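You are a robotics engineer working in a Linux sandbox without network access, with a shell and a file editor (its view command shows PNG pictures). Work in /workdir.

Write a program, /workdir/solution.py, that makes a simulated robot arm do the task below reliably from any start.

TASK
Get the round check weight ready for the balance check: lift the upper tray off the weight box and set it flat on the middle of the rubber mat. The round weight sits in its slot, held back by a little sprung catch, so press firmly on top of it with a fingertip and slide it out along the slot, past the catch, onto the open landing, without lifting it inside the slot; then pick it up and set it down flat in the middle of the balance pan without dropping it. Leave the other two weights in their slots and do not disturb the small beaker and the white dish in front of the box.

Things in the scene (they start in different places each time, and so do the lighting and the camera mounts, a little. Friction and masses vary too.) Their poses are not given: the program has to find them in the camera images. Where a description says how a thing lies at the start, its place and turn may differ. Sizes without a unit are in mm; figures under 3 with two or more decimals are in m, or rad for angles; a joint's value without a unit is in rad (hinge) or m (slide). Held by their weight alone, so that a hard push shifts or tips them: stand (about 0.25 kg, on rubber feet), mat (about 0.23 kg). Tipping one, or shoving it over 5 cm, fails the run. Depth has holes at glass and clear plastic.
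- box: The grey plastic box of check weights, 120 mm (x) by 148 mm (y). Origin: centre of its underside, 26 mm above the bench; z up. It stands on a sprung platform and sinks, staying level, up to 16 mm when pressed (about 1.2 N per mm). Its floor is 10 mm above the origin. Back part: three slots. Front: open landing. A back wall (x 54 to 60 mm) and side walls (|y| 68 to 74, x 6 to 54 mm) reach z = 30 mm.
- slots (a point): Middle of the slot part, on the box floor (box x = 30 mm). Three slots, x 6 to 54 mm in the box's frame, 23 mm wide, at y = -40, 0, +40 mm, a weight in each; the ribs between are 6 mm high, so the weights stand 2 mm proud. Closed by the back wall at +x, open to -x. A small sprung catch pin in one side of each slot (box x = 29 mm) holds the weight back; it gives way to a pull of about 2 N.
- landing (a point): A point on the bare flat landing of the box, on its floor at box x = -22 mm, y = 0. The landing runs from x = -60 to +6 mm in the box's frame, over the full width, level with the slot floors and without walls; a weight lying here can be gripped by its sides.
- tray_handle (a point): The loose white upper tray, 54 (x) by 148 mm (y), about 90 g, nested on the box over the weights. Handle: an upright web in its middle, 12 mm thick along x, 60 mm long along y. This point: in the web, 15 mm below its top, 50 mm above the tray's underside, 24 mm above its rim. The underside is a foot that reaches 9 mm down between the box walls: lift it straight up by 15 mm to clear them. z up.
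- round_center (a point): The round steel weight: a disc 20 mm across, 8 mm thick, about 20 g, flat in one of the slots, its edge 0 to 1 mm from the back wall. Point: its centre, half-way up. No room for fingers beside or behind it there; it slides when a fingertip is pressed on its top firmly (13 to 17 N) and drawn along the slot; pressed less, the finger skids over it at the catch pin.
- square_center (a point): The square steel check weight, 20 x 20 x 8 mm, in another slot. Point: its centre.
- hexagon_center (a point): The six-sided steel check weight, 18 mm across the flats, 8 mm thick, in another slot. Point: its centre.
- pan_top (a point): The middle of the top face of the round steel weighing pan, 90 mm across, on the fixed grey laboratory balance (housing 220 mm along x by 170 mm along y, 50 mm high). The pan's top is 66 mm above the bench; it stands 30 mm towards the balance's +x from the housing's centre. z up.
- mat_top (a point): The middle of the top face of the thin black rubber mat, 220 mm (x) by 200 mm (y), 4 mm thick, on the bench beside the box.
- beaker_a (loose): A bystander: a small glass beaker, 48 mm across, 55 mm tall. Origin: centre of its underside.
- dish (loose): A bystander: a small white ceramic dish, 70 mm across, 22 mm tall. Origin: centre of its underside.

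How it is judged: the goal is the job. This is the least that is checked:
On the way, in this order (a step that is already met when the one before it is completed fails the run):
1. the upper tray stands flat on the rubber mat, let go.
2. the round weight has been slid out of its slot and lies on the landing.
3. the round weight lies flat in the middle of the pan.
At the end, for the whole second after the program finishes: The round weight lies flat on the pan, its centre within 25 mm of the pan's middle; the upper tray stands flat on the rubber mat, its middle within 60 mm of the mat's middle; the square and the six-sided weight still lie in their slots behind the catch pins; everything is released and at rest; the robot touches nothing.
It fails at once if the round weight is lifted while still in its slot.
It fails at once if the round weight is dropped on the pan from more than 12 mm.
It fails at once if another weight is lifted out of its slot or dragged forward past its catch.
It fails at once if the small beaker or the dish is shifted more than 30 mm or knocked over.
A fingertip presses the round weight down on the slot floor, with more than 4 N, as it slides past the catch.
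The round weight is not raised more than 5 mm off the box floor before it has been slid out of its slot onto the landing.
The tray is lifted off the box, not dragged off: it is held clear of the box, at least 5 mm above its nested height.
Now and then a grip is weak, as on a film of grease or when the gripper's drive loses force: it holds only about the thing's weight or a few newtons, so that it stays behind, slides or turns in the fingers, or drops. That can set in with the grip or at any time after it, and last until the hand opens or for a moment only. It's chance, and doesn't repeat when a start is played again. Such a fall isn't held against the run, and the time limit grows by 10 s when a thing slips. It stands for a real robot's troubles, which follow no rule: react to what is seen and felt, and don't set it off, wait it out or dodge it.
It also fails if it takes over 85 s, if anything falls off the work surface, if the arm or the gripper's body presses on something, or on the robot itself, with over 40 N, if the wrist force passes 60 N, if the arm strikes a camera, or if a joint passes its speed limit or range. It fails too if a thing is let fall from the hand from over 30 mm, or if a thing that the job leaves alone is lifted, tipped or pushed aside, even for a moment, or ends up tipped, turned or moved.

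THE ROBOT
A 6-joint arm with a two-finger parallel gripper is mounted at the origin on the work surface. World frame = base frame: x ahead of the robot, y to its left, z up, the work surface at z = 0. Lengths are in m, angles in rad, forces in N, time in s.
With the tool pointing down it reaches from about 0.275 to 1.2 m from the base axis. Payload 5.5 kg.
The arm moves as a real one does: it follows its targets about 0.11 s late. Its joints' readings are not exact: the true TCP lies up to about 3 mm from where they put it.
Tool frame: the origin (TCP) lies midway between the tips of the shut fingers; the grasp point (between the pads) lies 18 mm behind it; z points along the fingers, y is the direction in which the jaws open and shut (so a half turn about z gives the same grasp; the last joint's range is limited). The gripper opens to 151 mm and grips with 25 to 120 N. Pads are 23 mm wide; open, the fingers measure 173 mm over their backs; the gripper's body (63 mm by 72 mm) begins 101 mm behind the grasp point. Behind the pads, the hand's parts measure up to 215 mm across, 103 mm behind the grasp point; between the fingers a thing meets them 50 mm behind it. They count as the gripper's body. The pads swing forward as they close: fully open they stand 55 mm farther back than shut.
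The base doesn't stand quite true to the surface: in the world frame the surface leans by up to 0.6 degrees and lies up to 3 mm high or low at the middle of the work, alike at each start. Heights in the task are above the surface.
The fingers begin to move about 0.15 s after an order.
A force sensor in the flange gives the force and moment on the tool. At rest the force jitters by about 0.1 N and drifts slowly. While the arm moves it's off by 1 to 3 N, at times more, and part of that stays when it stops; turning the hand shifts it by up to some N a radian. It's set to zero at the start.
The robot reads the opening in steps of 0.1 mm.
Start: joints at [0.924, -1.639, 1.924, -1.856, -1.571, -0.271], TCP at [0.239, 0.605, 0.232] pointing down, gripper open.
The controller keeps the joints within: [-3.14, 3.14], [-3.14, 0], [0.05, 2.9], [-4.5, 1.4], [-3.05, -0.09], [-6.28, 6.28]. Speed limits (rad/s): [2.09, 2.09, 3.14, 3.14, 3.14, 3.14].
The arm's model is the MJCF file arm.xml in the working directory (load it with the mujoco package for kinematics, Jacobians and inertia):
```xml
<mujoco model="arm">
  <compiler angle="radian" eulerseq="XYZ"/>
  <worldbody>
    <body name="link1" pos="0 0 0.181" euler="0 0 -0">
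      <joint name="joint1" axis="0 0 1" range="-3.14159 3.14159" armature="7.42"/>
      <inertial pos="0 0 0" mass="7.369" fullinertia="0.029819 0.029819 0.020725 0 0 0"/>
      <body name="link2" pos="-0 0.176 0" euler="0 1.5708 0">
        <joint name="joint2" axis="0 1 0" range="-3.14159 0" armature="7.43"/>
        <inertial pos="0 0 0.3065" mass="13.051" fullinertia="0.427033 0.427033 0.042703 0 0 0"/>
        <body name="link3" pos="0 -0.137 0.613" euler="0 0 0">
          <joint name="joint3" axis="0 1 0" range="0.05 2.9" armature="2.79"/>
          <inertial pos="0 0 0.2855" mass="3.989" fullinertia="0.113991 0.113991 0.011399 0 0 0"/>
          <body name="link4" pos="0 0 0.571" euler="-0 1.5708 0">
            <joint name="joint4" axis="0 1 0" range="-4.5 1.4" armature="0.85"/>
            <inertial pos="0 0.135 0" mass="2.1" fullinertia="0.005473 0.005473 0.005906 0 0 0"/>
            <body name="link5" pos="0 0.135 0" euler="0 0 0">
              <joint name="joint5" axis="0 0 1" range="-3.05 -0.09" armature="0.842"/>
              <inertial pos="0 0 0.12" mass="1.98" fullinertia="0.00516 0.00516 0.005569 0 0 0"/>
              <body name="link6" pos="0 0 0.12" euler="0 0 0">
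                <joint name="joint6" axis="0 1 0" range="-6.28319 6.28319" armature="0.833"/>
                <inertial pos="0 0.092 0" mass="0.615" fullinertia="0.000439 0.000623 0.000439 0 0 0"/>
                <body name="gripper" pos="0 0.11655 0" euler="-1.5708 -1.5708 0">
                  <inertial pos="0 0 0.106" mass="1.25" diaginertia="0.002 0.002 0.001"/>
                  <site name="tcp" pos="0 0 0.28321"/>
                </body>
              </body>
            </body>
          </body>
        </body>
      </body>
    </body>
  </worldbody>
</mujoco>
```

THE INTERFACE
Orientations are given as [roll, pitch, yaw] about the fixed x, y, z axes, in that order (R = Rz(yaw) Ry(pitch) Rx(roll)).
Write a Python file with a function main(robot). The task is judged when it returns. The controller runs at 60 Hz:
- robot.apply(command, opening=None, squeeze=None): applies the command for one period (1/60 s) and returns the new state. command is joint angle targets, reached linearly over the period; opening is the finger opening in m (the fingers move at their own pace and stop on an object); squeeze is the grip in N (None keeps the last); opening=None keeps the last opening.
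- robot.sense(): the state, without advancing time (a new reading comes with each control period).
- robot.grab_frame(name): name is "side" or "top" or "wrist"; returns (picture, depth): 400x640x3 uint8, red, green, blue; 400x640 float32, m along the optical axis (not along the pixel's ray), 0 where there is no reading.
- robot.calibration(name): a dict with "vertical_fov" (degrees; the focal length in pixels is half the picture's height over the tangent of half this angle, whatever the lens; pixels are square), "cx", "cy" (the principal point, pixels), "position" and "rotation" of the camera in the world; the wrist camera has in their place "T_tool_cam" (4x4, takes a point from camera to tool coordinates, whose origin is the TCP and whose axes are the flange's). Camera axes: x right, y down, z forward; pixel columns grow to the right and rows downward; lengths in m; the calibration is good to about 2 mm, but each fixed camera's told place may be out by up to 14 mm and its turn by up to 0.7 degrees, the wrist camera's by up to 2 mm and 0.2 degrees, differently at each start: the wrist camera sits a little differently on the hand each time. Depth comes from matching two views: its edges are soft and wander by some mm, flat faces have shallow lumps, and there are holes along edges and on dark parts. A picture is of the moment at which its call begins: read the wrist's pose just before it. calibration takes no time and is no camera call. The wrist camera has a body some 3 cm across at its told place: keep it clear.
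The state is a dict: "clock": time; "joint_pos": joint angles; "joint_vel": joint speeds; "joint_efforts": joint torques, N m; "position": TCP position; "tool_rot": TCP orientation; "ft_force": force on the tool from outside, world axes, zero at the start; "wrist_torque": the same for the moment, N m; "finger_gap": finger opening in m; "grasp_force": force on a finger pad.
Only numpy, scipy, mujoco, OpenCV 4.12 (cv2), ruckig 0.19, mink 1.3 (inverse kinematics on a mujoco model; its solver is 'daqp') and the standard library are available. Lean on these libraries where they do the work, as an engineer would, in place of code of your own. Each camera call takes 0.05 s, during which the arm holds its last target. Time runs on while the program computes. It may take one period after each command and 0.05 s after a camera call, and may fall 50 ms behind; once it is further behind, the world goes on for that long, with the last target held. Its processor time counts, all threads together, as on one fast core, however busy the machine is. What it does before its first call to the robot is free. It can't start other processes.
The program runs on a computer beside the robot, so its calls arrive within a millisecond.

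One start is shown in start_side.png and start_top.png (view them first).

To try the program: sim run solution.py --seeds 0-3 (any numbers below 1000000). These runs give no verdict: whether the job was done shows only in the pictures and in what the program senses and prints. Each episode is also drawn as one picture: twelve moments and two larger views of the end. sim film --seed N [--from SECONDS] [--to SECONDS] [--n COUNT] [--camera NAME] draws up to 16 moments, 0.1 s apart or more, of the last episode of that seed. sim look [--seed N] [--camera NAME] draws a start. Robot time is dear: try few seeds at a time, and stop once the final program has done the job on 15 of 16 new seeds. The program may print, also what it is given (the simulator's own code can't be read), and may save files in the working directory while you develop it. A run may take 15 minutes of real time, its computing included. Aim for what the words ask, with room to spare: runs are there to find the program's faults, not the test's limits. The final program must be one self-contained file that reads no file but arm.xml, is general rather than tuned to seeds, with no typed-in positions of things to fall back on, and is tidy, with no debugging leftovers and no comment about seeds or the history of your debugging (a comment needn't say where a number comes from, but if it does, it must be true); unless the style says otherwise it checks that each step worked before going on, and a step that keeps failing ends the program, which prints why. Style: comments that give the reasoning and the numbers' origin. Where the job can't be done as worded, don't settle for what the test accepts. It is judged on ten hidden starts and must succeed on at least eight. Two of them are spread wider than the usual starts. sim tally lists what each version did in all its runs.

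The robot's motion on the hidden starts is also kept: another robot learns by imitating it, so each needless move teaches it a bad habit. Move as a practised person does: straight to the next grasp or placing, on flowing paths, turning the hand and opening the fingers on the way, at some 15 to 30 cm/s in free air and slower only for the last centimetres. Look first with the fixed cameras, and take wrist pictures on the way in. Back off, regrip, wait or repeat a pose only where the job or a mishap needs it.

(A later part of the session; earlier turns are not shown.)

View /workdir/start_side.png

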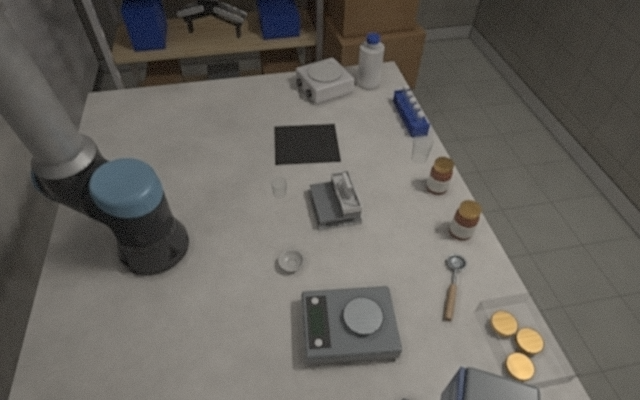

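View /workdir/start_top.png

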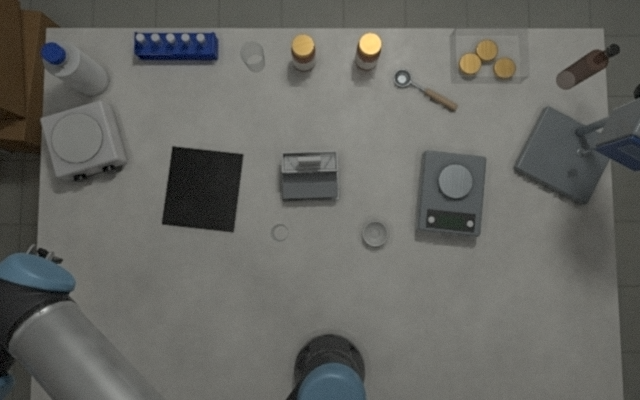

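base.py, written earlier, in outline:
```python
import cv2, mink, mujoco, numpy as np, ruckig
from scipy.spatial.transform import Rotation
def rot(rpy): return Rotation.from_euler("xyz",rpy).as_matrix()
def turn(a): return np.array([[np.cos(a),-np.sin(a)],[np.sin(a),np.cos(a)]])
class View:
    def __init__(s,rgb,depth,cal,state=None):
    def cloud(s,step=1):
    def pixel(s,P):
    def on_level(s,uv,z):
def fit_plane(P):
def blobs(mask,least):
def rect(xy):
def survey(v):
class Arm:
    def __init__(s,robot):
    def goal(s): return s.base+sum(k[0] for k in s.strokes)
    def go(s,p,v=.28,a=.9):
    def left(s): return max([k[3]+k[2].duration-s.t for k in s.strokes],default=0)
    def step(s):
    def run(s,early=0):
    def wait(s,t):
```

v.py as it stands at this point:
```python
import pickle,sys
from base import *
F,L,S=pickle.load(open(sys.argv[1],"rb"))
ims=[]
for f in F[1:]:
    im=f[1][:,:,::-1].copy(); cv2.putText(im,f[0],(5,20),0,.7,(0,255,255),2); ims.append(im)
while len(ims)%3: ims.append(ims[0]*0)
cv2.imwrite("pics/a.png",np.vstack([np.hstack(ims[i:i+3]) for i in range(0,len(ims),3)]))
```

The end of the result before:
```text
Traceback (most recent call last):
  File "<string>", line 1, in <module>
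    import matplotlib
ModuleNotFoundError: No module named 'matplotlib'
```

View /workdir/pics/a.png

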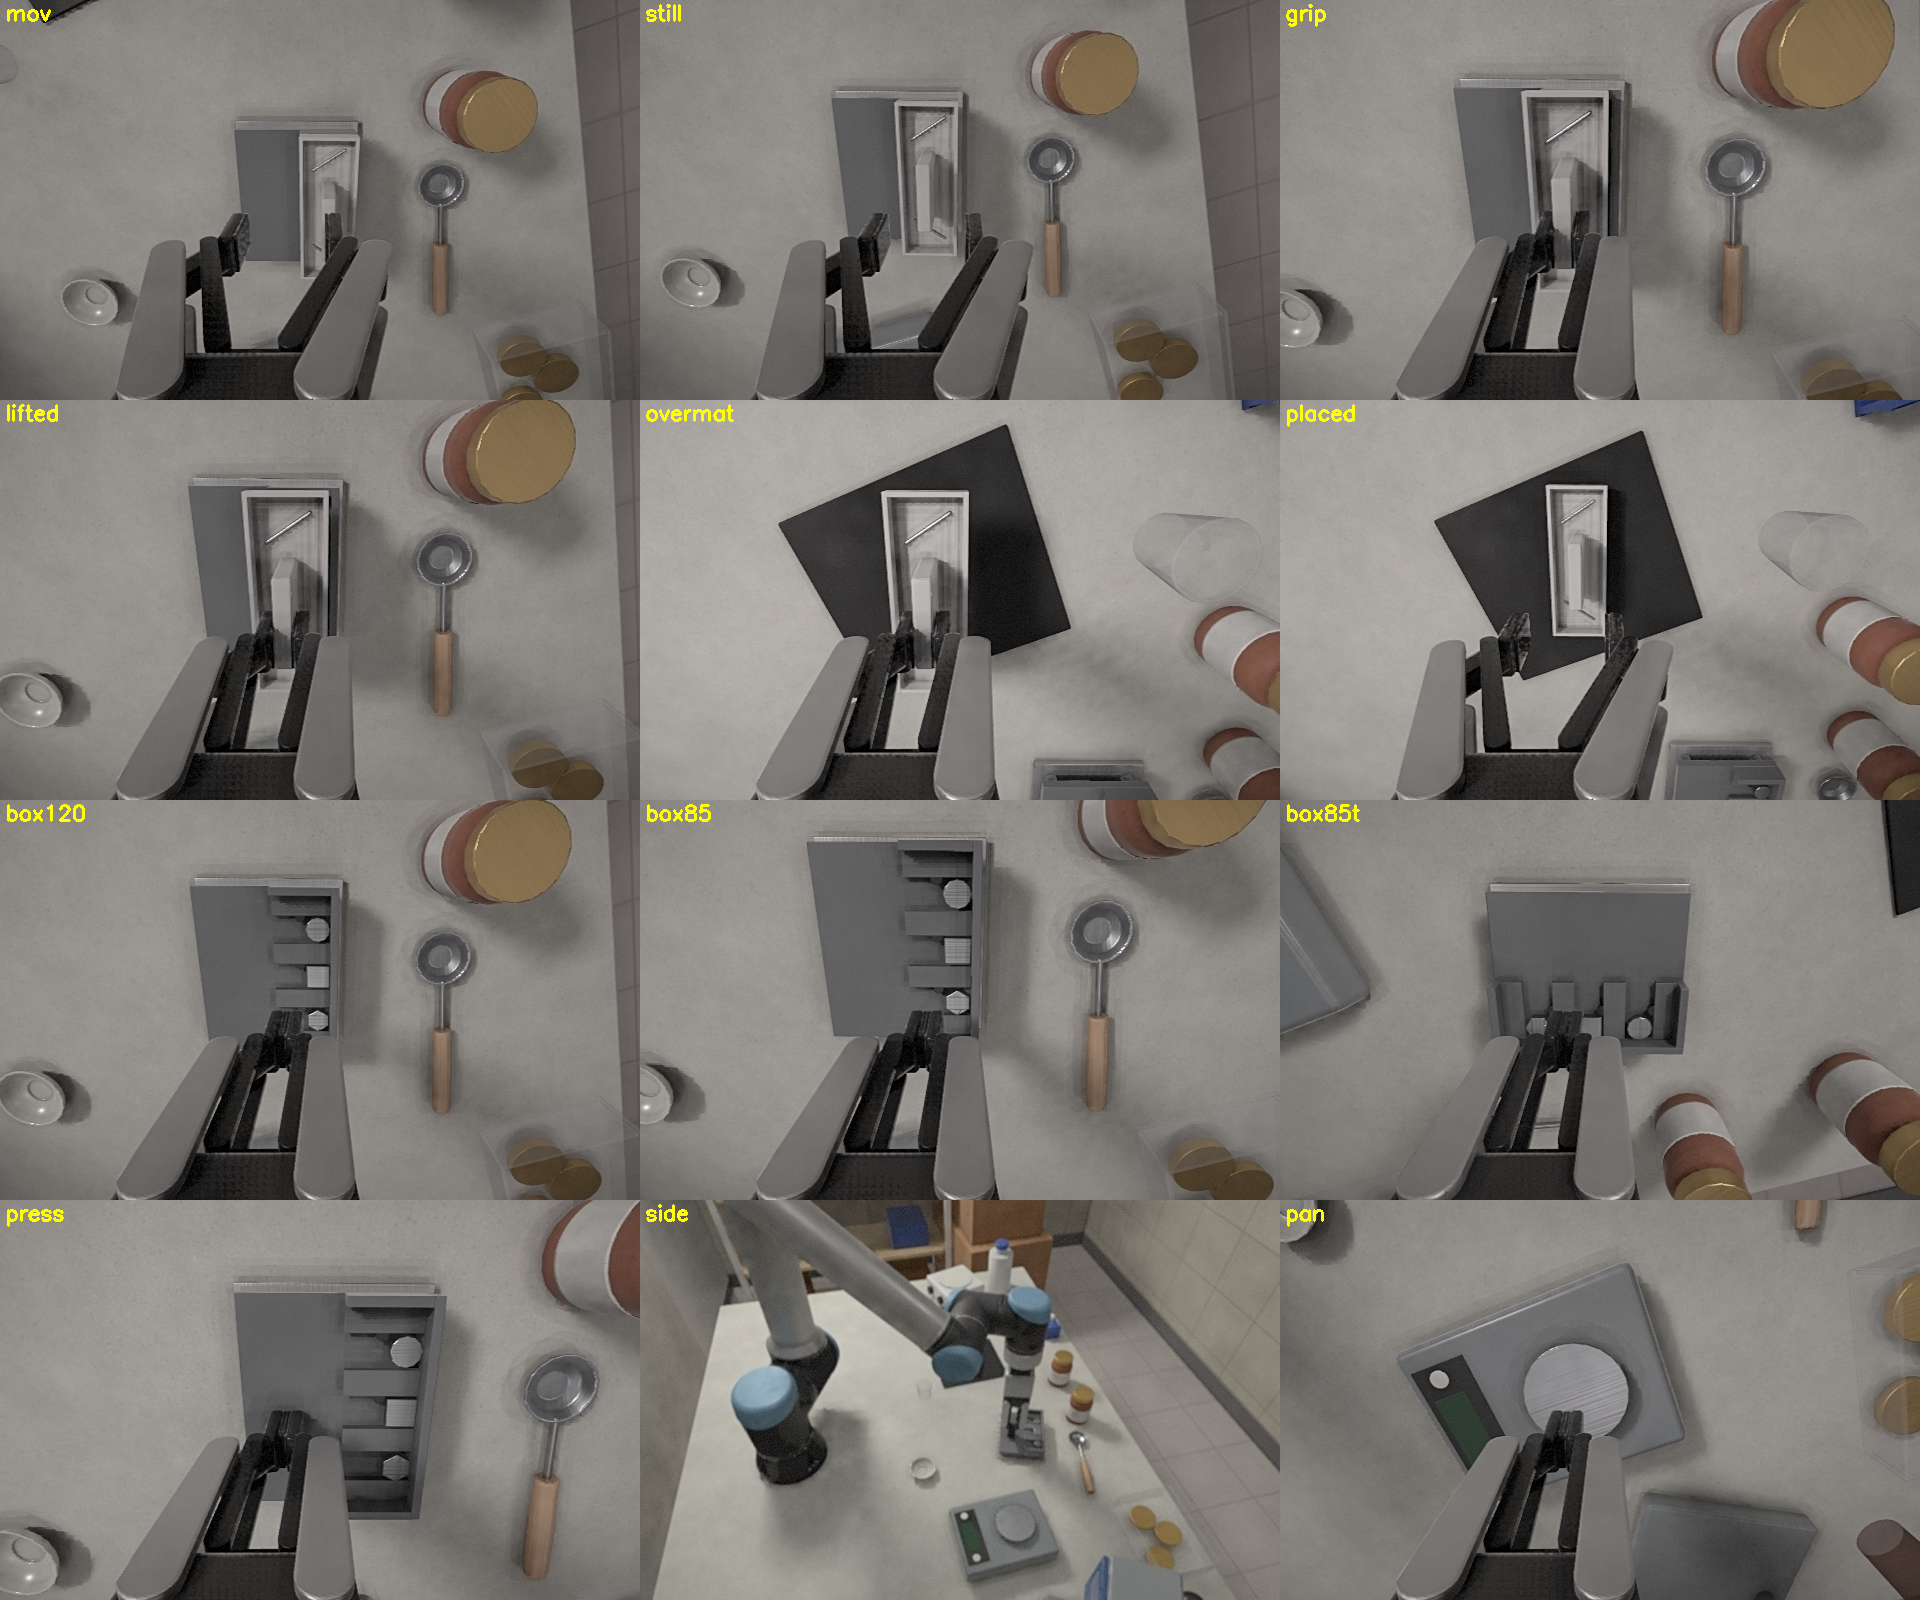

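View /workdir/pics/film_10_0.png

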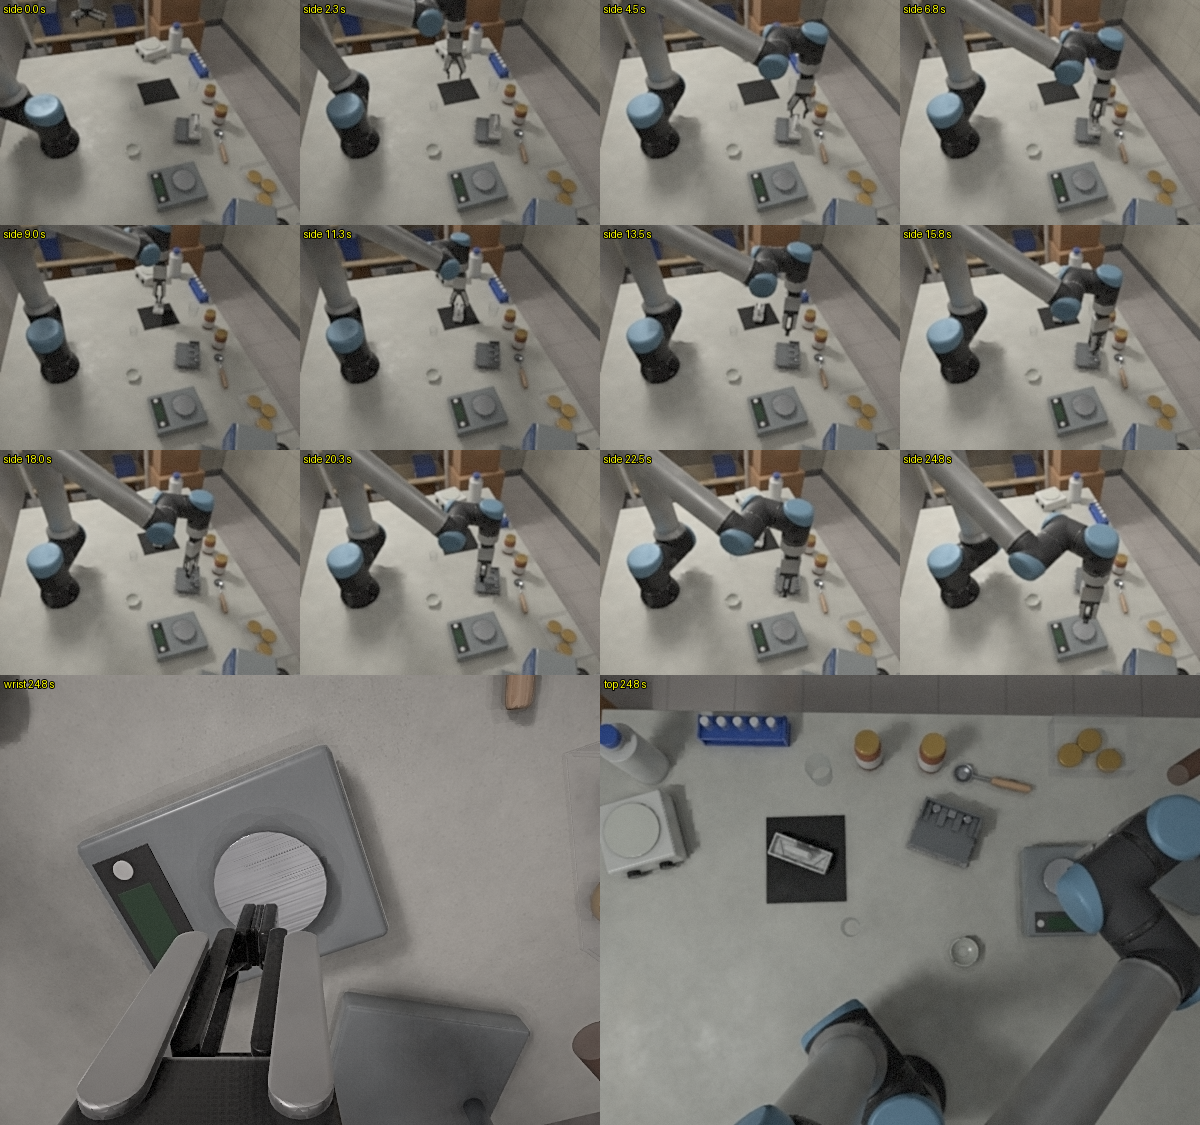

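```bash
cd /workdir; cat > plot.py <<'E'
import cv2,numpy as np
def plot(t,rows,fn,W=1700,H=220):
    out=[]
    for name,Y in rows:
        Y=np.array(Y).reshape(len(t),-1); im=np.full((H,W,3),255,np.uint8); lo,hi=Y.min(),Y.max()+1e-9
        X=(60+(t-t[0])/(t[-1]-t[0])*(W-70))
        for s in np.arange(np.ceil(t[0]),t[-1]):
            x=int(np.interp(s,t,X)); cv2.line(im,(x,0),(x,H),(225,225,225)); cv2.putText(im,"%d"%s,(x,H-3),0,.4,(0,0,0))
        for y in np.linspace(lo,hi,5):
            p=int(H-15-(y-lo)/(hi-lo)*(H-30)); cv2.line(im,(60,p),(W,p),(225,225,225)); cv2.putText(im,"%.4g"%y,(0,p),0,.4,(0,0,0))
        for j in range(Y.shape[1]):
            cv2.polylines(im,[np.c_[X,H-15-(Y[:,j]-lo)/(hi-lo)*(H-30)].astype(np.int32)],False,[(0,0,220),(0,150,0),(220,0,0),(0,0,0)][j],1,16)
        cv2.putText(im,name,(70,14),0,.5,(0,0,0)); out.append(im)
    cv2.imwrite(fn,np.vstack(out))
E
cat > v2.py <<'E'
import pickle,sys
from base import *
from plot import plot
np.set_printoptions(precision=4,suppress=True,linewidth=150)
F,L,S=pickle.load(open("d/ex1_36399.pkl","rb"))
plot(L[:,0],[("z",L[:,[3,7]]),("F",np.clip(L[:,8:11],-12,15)),("gap",L[:,11]),("gf",L[:,12]),("speed",np.linalg.norm(np.gradient(L[:,5:8],L[:,0],axis=0),axis=1))],"pics/b.png")
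print(L[(L[:,0]>9.7)&(L[:,0]<11)][::2][:,[0,3,7,8,9,10]])
print(L[(L[:,0]>18.7)&(L[:,0]<21)][::4][:,[0,3,7,8,9,10]])
o=[]
for f in F:
    if f[0] in("mov","still","box120","box85","press","lifted"):
        P=View(*f[1:]).cloud(); h=cv2.applyColorMap(np.clip(np.nan_to_num(P[...,2]-(.03 if f[0][0] in "bp" else 0))/(.04 if f[0][0] in "bp" else .15)*255,0,255).astype(np.uint8),cv2.COLORMAP_TURBO); h[f[2]==0]=0
        o.append(cv2.resize(h[30:330,150:450],None,fx=2,fy=2,interpolation=0))
cv2.imwrite("pics/a.png",np.vstack([np.hstack(o[:3]),np.hstack(o[3:])]))
E
python v2.py
```

View /workdir/pics/a.png

View /workdir/pics/b.png

```text
[[  9.7167   0.0509   0.0513  -0.7301  -0.3951  -0.975 ]
 [  9.75     0.0504   0.0512  -0.7843  -0.6344  -0.8002]
 [  9.7833   0.0499   0.0511  -0.68    -0.5705  -0.8035]
 [  9.8167   0.0494   0.0508  -0.2746  -0.2274  -0.6503]
 [  9.85     0.0489   0.0503  -0.1533  -0.1024  -0.1577]
 [  9.8833   0.0484   0.0499  -0.6213  -0.4758  -0.6317]
 [  9.9167   0.0479   0.0494  -0.5306  -0.1495  -0.1028]
 [  9.95     0.0474   0.0489  -0.5869  -0.2832  -0.0765]
 [  9.9833   0.0469   0.0484  -0.86    -0.4292  -0.4499]
 [ 10.0167   0.0464   0.0479  -1.4025  -0.321   -0.674 ]
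 [ 10.05     0.0459   0.0474  -1.0849   0.3221  -0.7507]
 [ 10.0833   0.0454   0.0469  -1.6837  -0.5624   2.136 ]
 [ 10.1167   0.0454   0.0467 -12.052   -4.9427  27.2418]
 [ 10.15     0.0454   0.0467 -17.6317  -5.9688  36.3574]
 [ 10.1833   0.0454   0.0467 -19.5467  -6.6464  38.712 ]
 [ 10.2167   0.0454   0.0467 -20.2387  -6.9758  39.1017]
 [ 10.25     0.0454   0.0467 -20.3633  -6.9492  39.0748]
 [ 10.2833   0.0454   0.0467 -19.8676  -6.761   38.5269]
 [ 10.3167   0.0454   0.0467 -20.0998  -7.1312  38.2753]
 [ 10.35     0.0454   0.0467 -19.9411  -7.0535  38.1299]
 [ 10.3833   0.0454   0.0467 -20.0942  -6.9624  38.1248]
 [ 10.4167   0.0454   0.0467 -20.0329  -6.9918  38.2431]
 [ 10.45     0.0454   0.0467 -19.8678  -6.8501  37.9111]
 [ 10.4833   0.0454   0.0467 -19.7329  -6.9039  37.9549]
 [ 10.5167   0.0454   0.0467 -19.874   -6.7895  37.9358]
 [ 10.55     0.0454   0.0467 -19.7209  -6.7733  37.9238]
 [ 10.5833   0.0454   0.0467 -19.7927  -6.9514  37.8468]
 [ 10.6167   0.0454   0.0467 -19.9062  -6.8653  38.1019]
 [ 10.65     0.0454   0.0466   4.0447   1.5138   1.9883]
 [ 10.6833   0.0454   0.0462  -0.1155   0.7037   0.3417]
 [ 10.7167   0.0454   0.0458  -0.477    0.2942   0.8471]
 [ 10.75     0.0454   0.0456  -0.8524   0.4402   0.4415]
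 [ 10.7833   0.0454   0.0455  -0.7565   0.2026   0.6198]
 [ 10.8167   0.0454   0.0454  -0.6763   0.4039   0.6139]
 [ 10.85     0.0454   0.0454  -0.6578   0.5178   0.6492]
 [ 10.8833   0.0454   0.0454  -0.6889   0.5515   1.0813]
 [ 10.9167   0.0454   0.0454  -0.527    0.5129   0.7073]
 [ 10.95     0.0454   0.0454  -0.5846   0.5529   0.6587]
 [ 10.9833   0.0454   0.0454  -0.4202   0.5392   0.6607]]
[[18.7167  0.0504  0.0507 -1.2737  0.0715 -0.2932]
 [18.7833  0.0504  0.0505 -0.4746  0.6627 -0.1491]
 [18.85    0.0504  0.0504 -0.3029  0.1023 -0.2813]
 [18.9167  0.0504  0.0504 -0.0602  0.0074 -0.3874]
 [18.9833  0.0504  0.0504  0.1076 -0.1876 -0.3889]
 [19.05    0.0504  0.0504  0.2969 -0.2624 -0.2208]
 [19.1167  0.0501  0.0504  0.1855 -0.0447 -0.1418]
 [19.1833  0.0489  0.0502 -0.4031 -0.2068  0.1439]
 [19.25    0.0475  0.0495 -0.2143  0.3231  0.1741]
 [19.3167  0.0462  0.0483 -0.7076 -0.0043 -0.4415]
 [19.3833  0.0449  0.047  -1.0011  0.117  -0.6435]
 [19.45    0.0435  0.0456 -0.6167  0.3238  0.0102]
 [19.5167  0.0422  0.0443 -0.0942  0.3876  0.4495]
 [19.5833  0.0409  0.043   0.458   0.9214  0.1759]
 [19.65    0.0395  0.0416 -0.2907  1.0016  0.8241]
 [19.7167  0.0382  0.0403 -0.6998  0.3156  0.7484]
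 [19.7833  0.0369  0.039  -0.1625  0.3789  0.4771]
 [19.85    0.0355  0.0377 -2.3864  0.712   3.5891]
 [19.9167  0.0342  0.0364 -2.494   0.9797  5.556 ]
 [19.9833  0.0329  0.0352 -3.4638  1.351   7.1909]
 [20.05    0.0315  0.0339 -4.2267  2.1993  8.278 ]
 [20.1167  0.0305  0.0326 -4.8343  2.7235  9.9902]
 [20.1833  0.0304  0.0315 -4.7576  2.5599 10.7227]
 [20.25    0.0304  0.0309 -5.1227  2.5781 10.8624]
 [20.3167  0.0304  0.0308 -5.2567  2.4056 11.313 ]
 [20.3833  0.0304  0.0308 -5.39    2.4793 11.1525]
 [20.45    0.0304  0.0308 -5.389   2.4251 11.2081]
 [20.5167  0.0304  0.0308 -5.4727  2.3797 11.1712]
 [20.5833  0.0304  0.0308 -5.4636  2.5902 11.1374]
 [20.65    0.0304  0.0308 -5.3797  2.5348 11.1999]
 [20.8167  0.0305  0.0308 -5.2321  2.4397 11.1203]
 [20.8833  0.032   0.0309 -5.1805  2.2238 10.6436]
 [20.95    0.0365  0.0317 -3.9919  2.0767  8.1022]]
```

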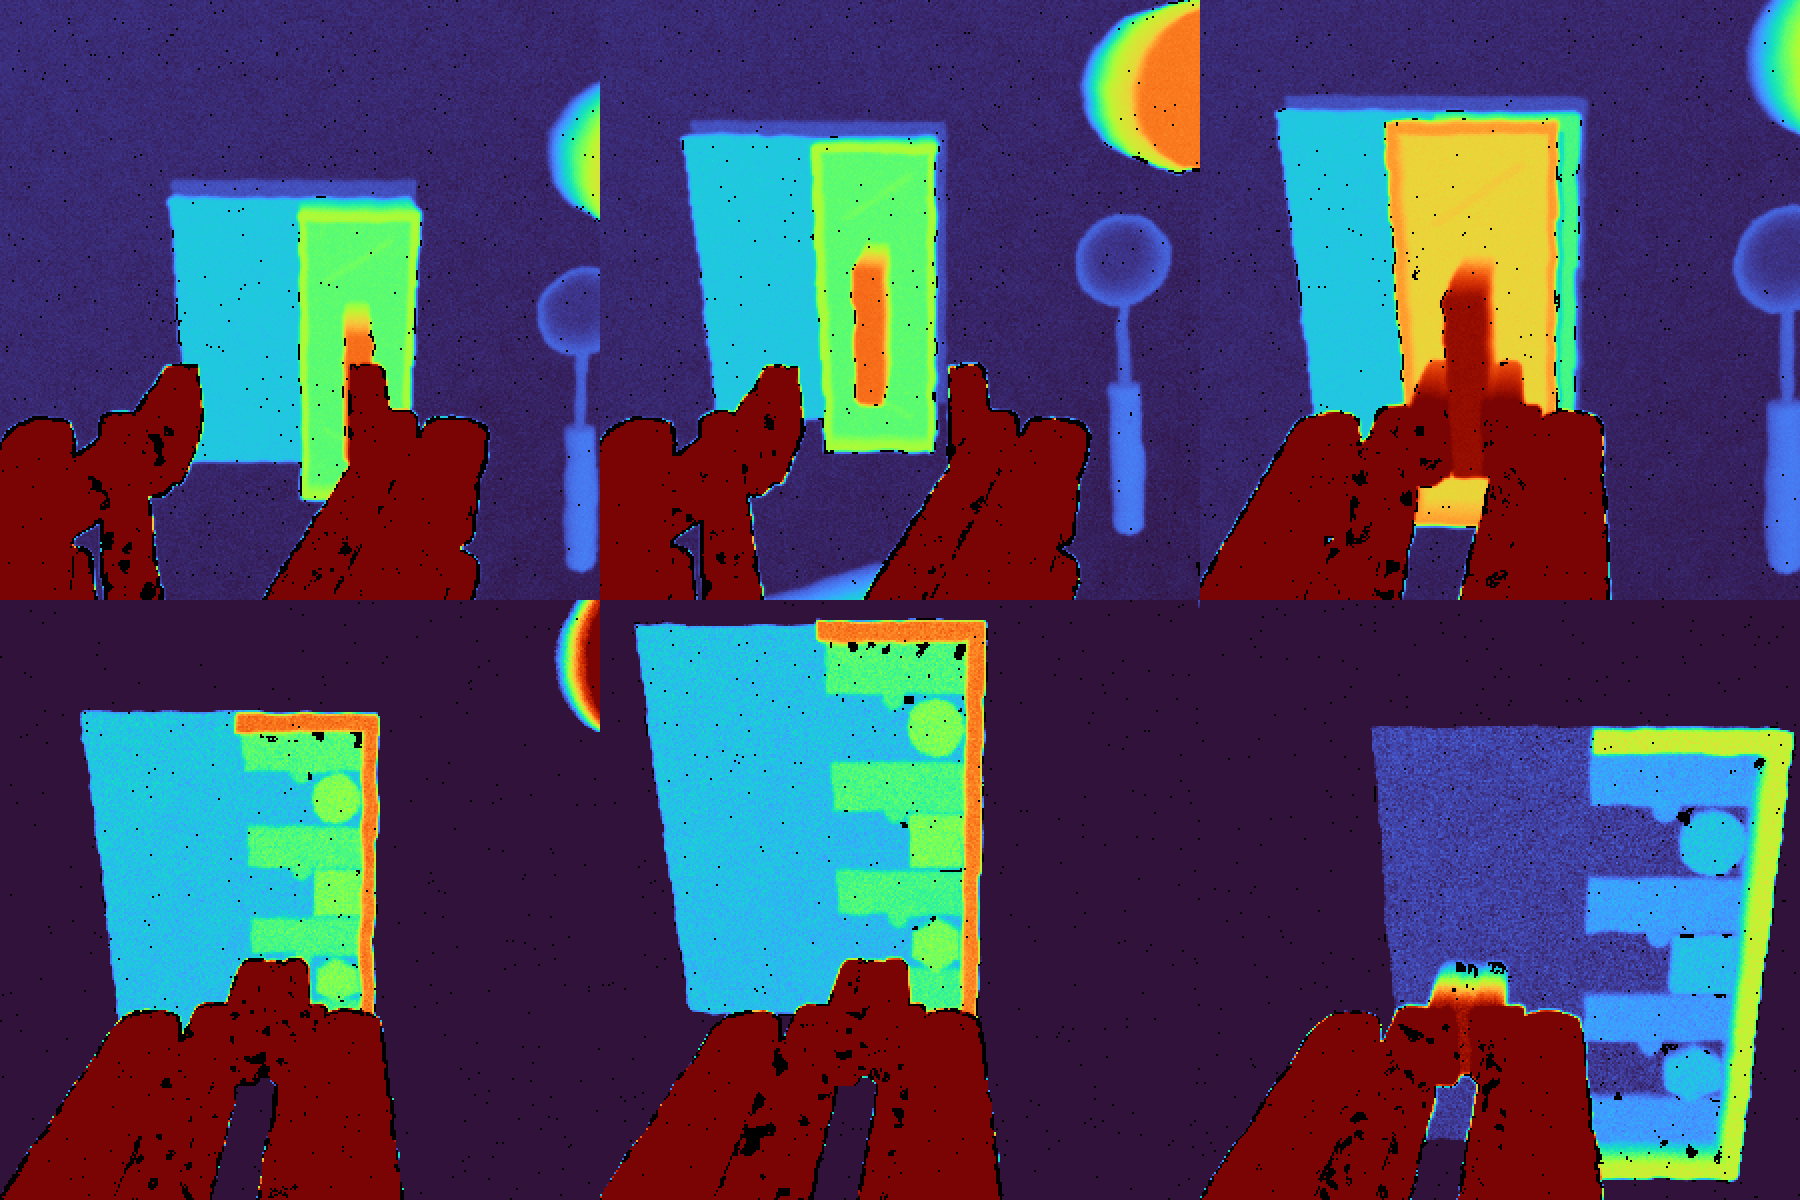

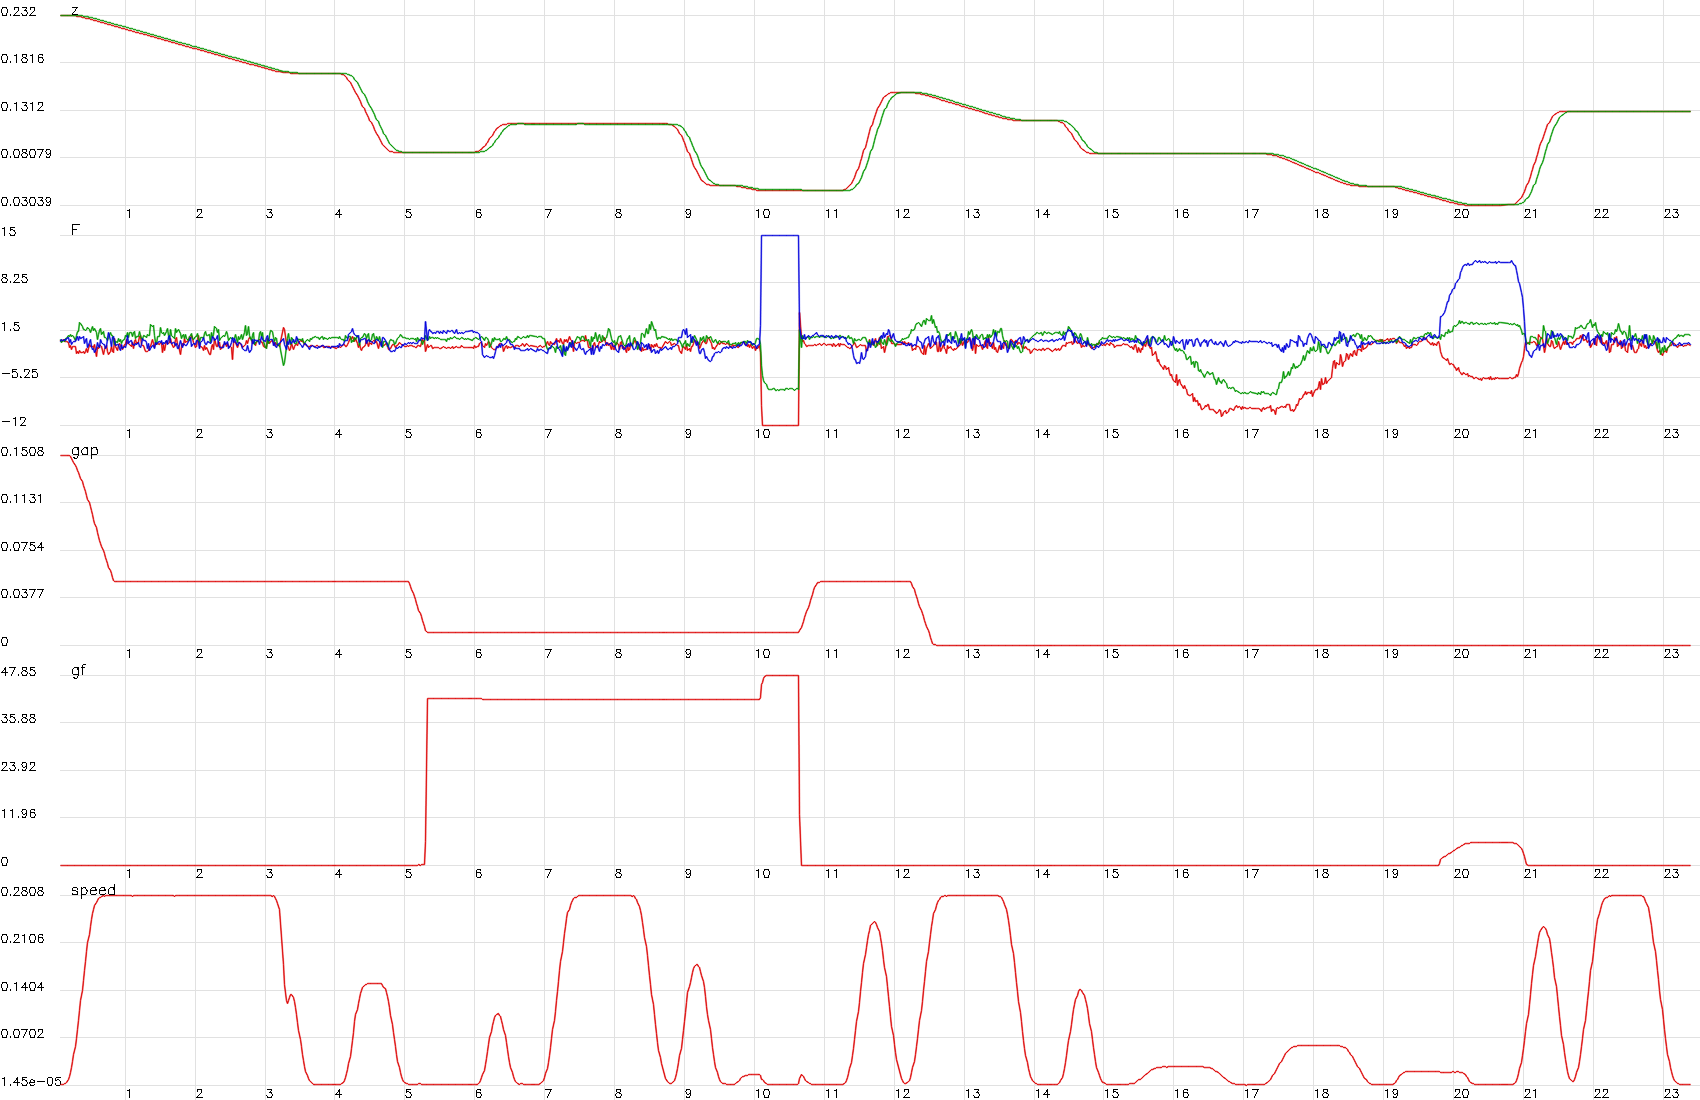

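```bash
cd /workdir; cat > v3.py <<'E'
import pickle,sys
from base import *
np.set_printoptions(precision=4,suppress=True,linewidth=150)
def toolcloud(rgb,d,cal):
    return View(rgb,d,cal,dict(tool_rot=[0,0,0],position=np.zeros(3))).cloud()
ims=[]
for k in range(8):
    d=pickle.load(open(f"d/cap{k}.pkl","rb")); P=toolcloud(*d["wrist"],d["wrist_cal"])
    m=P[...,2]<-.045
    L=m&(P[...,1]<0)&(P[...,2]>-.07); R=m&(P[...,1]>0)&(P[...,2]>-.07)
    print(k,np.nanmedian(P[L],0),np.nanmedian(P[R],0), np.nanmedian(P[345:375,380:440].reshape(-1,3),0),np.nanmedian(P[345:375,60:120].reshape(-1,3),0))
    ims.append(cv2.resize(np.hstack([d["wrist"][0][240:300,90:150,::-1],d["wrist"][0][240:300,410:470,::-1]]),None,fx=4,fy=4,interpolation=0))
top=np.vstack([np.hstack(ims[:4]),np.hstack(ims[4:])])
row=[]
for fn in ("d/ex1_36399.pkl","d/ex1_35349.pkl"):
    F,L,S=pickle.load(open(fn,"rb"))
    for f in F:
        if f[0] in("mov","still"):
            v=View(*f[1:]);P=v.cloud(); z=P[...,2]; fl=cv2.dilate(np.nan_to_num(z),np.ones((3,3)))-cv2.erode(np.nan_to_num(z),np.ones((3,3)))<.004
            m=fl&(abs(z-.075)<.008)&(np.linalg.norm(P[...,:2]-S["box"][:2],axis=2)<.11)
            mm=max(blobs(m,100),key=np.sum)
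            print(f[0],np.linalg.norm(f[4]["joint_vel"]),f[4]["position"],rect(P[m][:,:2]),np.median(z[m]), np.histogram(z[m],8,(.067,.083))[0])
        if f[0]=="box120":
            P=toolcloud(*f[1:4])
            for zz in np.arange(-.1,.005,.005):
                m=abs(P[...,2]-zz)<.001; m&=abs(P[...,1])<.09
                if m.sum()>5: print("z %.3f"%zz,"y",np.percentile(P[m][:,1],[1,99]),"x",np.percentile(P[m][:,0],[50,99]))
        if f[0] in("box120","press"): row.append(cv2.resize((f[1][100:280,240:400,::-1]*1.5).clip(0,255).astype(np.uint8),None,fx=3,fy=3,interpolation=cv2.INTER_CUBIC))
cv2.imwrite("pics/a.png",np.vstack([top,np.hstack(row)]))
E
python v3.py
```

View /workdir/pics/a.png

```text
0 [ 0.0017 -0.0759 -0.0642] [ 0.0061  0.076  -0.0642] [ 0.0192  0.0493 -0.144 ] [ 0.0191 -0.0424 -0.1443]
1 [-0.     -0.0752 -0.0641] [ 0.0041  0.0765 -0.0643] [ 0.0181  0.0496 -0.1429] [ 0.018  -0.0434 -0.1431]
2 [ 0.0008 -0.0772 -0.0639] [ 0.0051  0.0745 -0.0639] [ 0.0183  0.0496 -0.1432] [ 0.0182 -0.0432 -0.1432]
3 [ 0.0001 -0.0754 -0.0639] [ 0.004   0.076  -0.0641] [ 0.0175  0.0498 -0.1424] [ 0.0175 -0.0438 -0.1426]
4 [ 0.0022 -0.0758 -0.0632] [ 0.005   0.0761 -0.0631] [ 0.0191  0.0492 -0.1429] [ 0.019  -0.0424 -0.1441]
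5 [ 0.003  -0.0756 -0.0629] [ 0.0063  0.0766 -0.0633] [ 0.0199  0.0489 -0.1439] [ 0.0201 -0.0417 -0.1453]
6 [ 0.001  -0.0756 -0.0641] [ 0.0042  0.0765 -0.0643] [ 0.019   0.0492 -0.1439] [ 0.0189 -0.0426 -0.144 ]
7 [ 0.0009 -0.0762 -0.0643] [ 0.005   0.0754 -0.0645] [ 0.0192  0.0491 -0.1439] [ 0.019  -0.0424 -0.1442]
Traceback (most recent call last):
  File "/workdir/v3.py", line 21, in <module>
    mm=max(blobs(m,100),key=np.sum)
ValueError: max() iterable argument is empty
```

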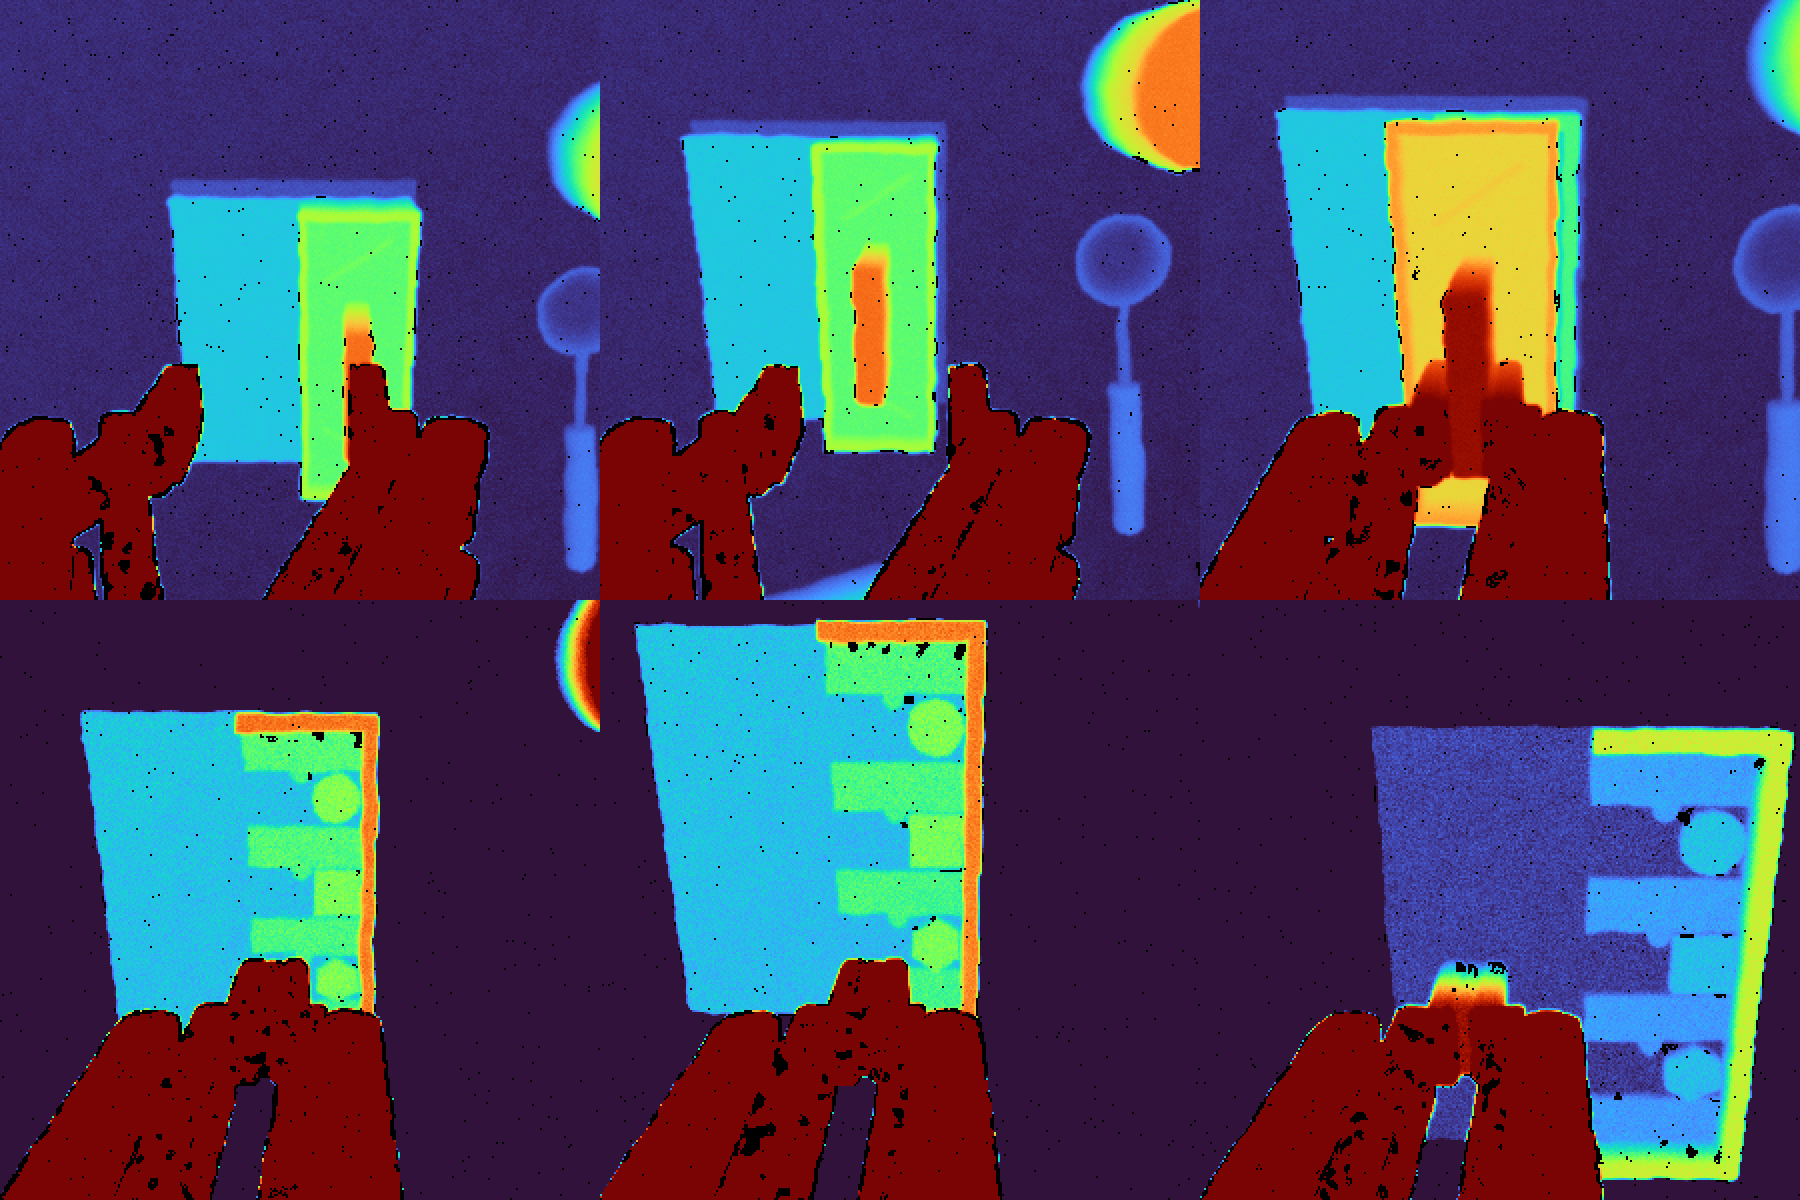

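```bash
cd /workdir; sed -i 's/            mm=max(blobs.*/            print("noise",np.nanstd(np.diff(z[20:60,100:200]))\/1.41,fl.mean(),m.sum()); z=cv2.medianBlur(np.nan_to_num(z).astype(np.float32),5); fl=cv2.morphologyEx(z,cv2.MORPH_GRADIENT,np.ones((3,3)))<.004; m=fl\&(abs(z-.075)<.008)\&(np.linalg.norm(P[...,:2]-S["box"][:2],axis=2)<.11)/' v3.py; python v3.py | tail -n +9
```

View /workdir/pics/a.png

```text
noise 0.0008259714957331415 0.79848046875 126
mov 0.520053635694548 [ 0.6536 -0.0621  0.1736] (array([ 0.6686, -0.1036]), 0.05117823928594589, 0.1468978375196457, np.float64(2.77801004524696)) 0.07408411 [ 20  35 126 125 151  10   0   0]
noise 0.0008228644484627564 0.76274609375 223
still 0.000955130707430966 [ 0.6787 -0.1029  0.17  ] (array([ 0.6695, -0.1037]), 0.052252352237701416, 0.1458083540201187, np.float64(2.7824326237112)) 0.074592546 [ 32  20  85 255 267   3   0   0]
z -0.100 y [-0.0349  0.0321] x [0.0161 0.0188]
z -0.095 y [-0.0336  0.0323] x [0.0171 0.0185]
z -0.090 y [-0.0307  0.0321] x [0.0168 0.0187]
z -0.085 y [-0.0318  0.0314] x [0.0154 0.0188]
z -0.080 y [-0.0316  0.0321] x [0.0142 0.0188]
z -0.075 y [-0.0431  0.0314] x [0.0129 0.0188]
z -0.070 y [-0.0379  0.0314] x [0.0129 0.0186]
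z -0.065 y [-0.0353  0.0303] x [0.0105 0.0186]
z -0.060 y [-0.0519  0.034 ] x [0.0101 0.017 ]
z -0.055 y [-0.0317  0.0333] x [0.0051 0.0138]
z -0.050 y [-0.0286  0.0239] x [0.0025 0.0118]
z -0.045 y [-0.0327  0.0392] x [0.0031 0.0109]
z -0.040 y [-0.0198  0.0173] x [0.0051 0.0096]
z -0.035 y [-0.0217  0.0122] x [0.0088 0.0098]
z -0.030 y [-0.0465  0.0395] x [0.0088 0.0098]
z -0.025 y [-0.056   0.0294] x [0.0087 0.0096]
z -0.020 y [-0.0111  0.0385] x [0.0086 0.0095]
z -0.015 y [-0.0429  0.031 ] x [0.0084 0.0094]
z -0.010 y [-0.0106  0.01  ] x [0.0087 0.0096]
z -0.005 y [-0.0692  0.0375] x [0.0075 0.0088]
z 0.000 y [-0.0154  0.0421] x [-0.0038  0.0069]
noise 0.0011106328794230449 0.7586640625 292
mov 0.7286977746203963 [0.637  0.197  0.1748] (array([0.6728, 0.1431]), 0.05158207565546036, 0.14071200788021088, np.float64(0.3003226454679045)) 0.075354256 [121   2  32  75 100 172   7   0]
noise 0.0008138167281578659 0.7290703125 461
still 0.001384399461320153 [0.6703 0.1627 0.17  ] (array([0.6746, 0.1404]), 0.05272456631064415, 0.14627322554588318, np.float64(0.30153934390142084)) 0.07566518 [166  35  57  87 228 222   5   0]
z -0.100 y [-0.0334  0.0296] x [0.0176 0.0191]
z -0.095 y [-0.0376  0.0306] x [0.0175 0.0189]
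z -0.090 y [-0.0428  0.0319] x [0.0146 0.0188]
z -0.085 y [-0.034   0.0316] x [0.0167 0.0187]
z -0.080 y [-0.0351  0.0303] x [0.0119 0.0189]
z -0.075 y [-0.0323  0.0296] x [0.0126 0.0188]
z -0.070 y [-0.0348  0.0311] x [0.0172 0.0189]
z -0.065 y [-0.045   0.0308] x [0.0111 0.0186]
z -0.060 y [-0.0459  0.0314] x [0.0103 0.0177]
z -0.055 y [-0.0392  0.0199] x [0.0009 0.0149]
z -0.050 y [-0.024   0.0151] x [0.0029 0.0115]
z -0.045 y [-0.025   0.0284] x [0.0039 0.0112]
z -0.040 y [-0.0302  0.015 ] x [0.0052 0.0101]
z -0.035 y [-0.0471  0.0126] x [0.0088 0.0102]
z -0.030 y [-0.0362  0.0119] x [0.0091 0.0104]
z -0.025 y [-0.0684  0.0117] x [0.0093 0.0102]
z -0.020 y [-0.04    0.0303] x [0.0093 0.0103]
z -0.015 y [-0.0181  0.0114] x [0.0091 0.01  ]
z -0.010 y [-0.057   0.0095] x [0.0086 0.0099]
z -0.005 y [-0.0701  0.0423] x [0.0081 0.0092]
z 0.000 y [-0.0124  0.0086] x [0.0065 0.007 ]
```

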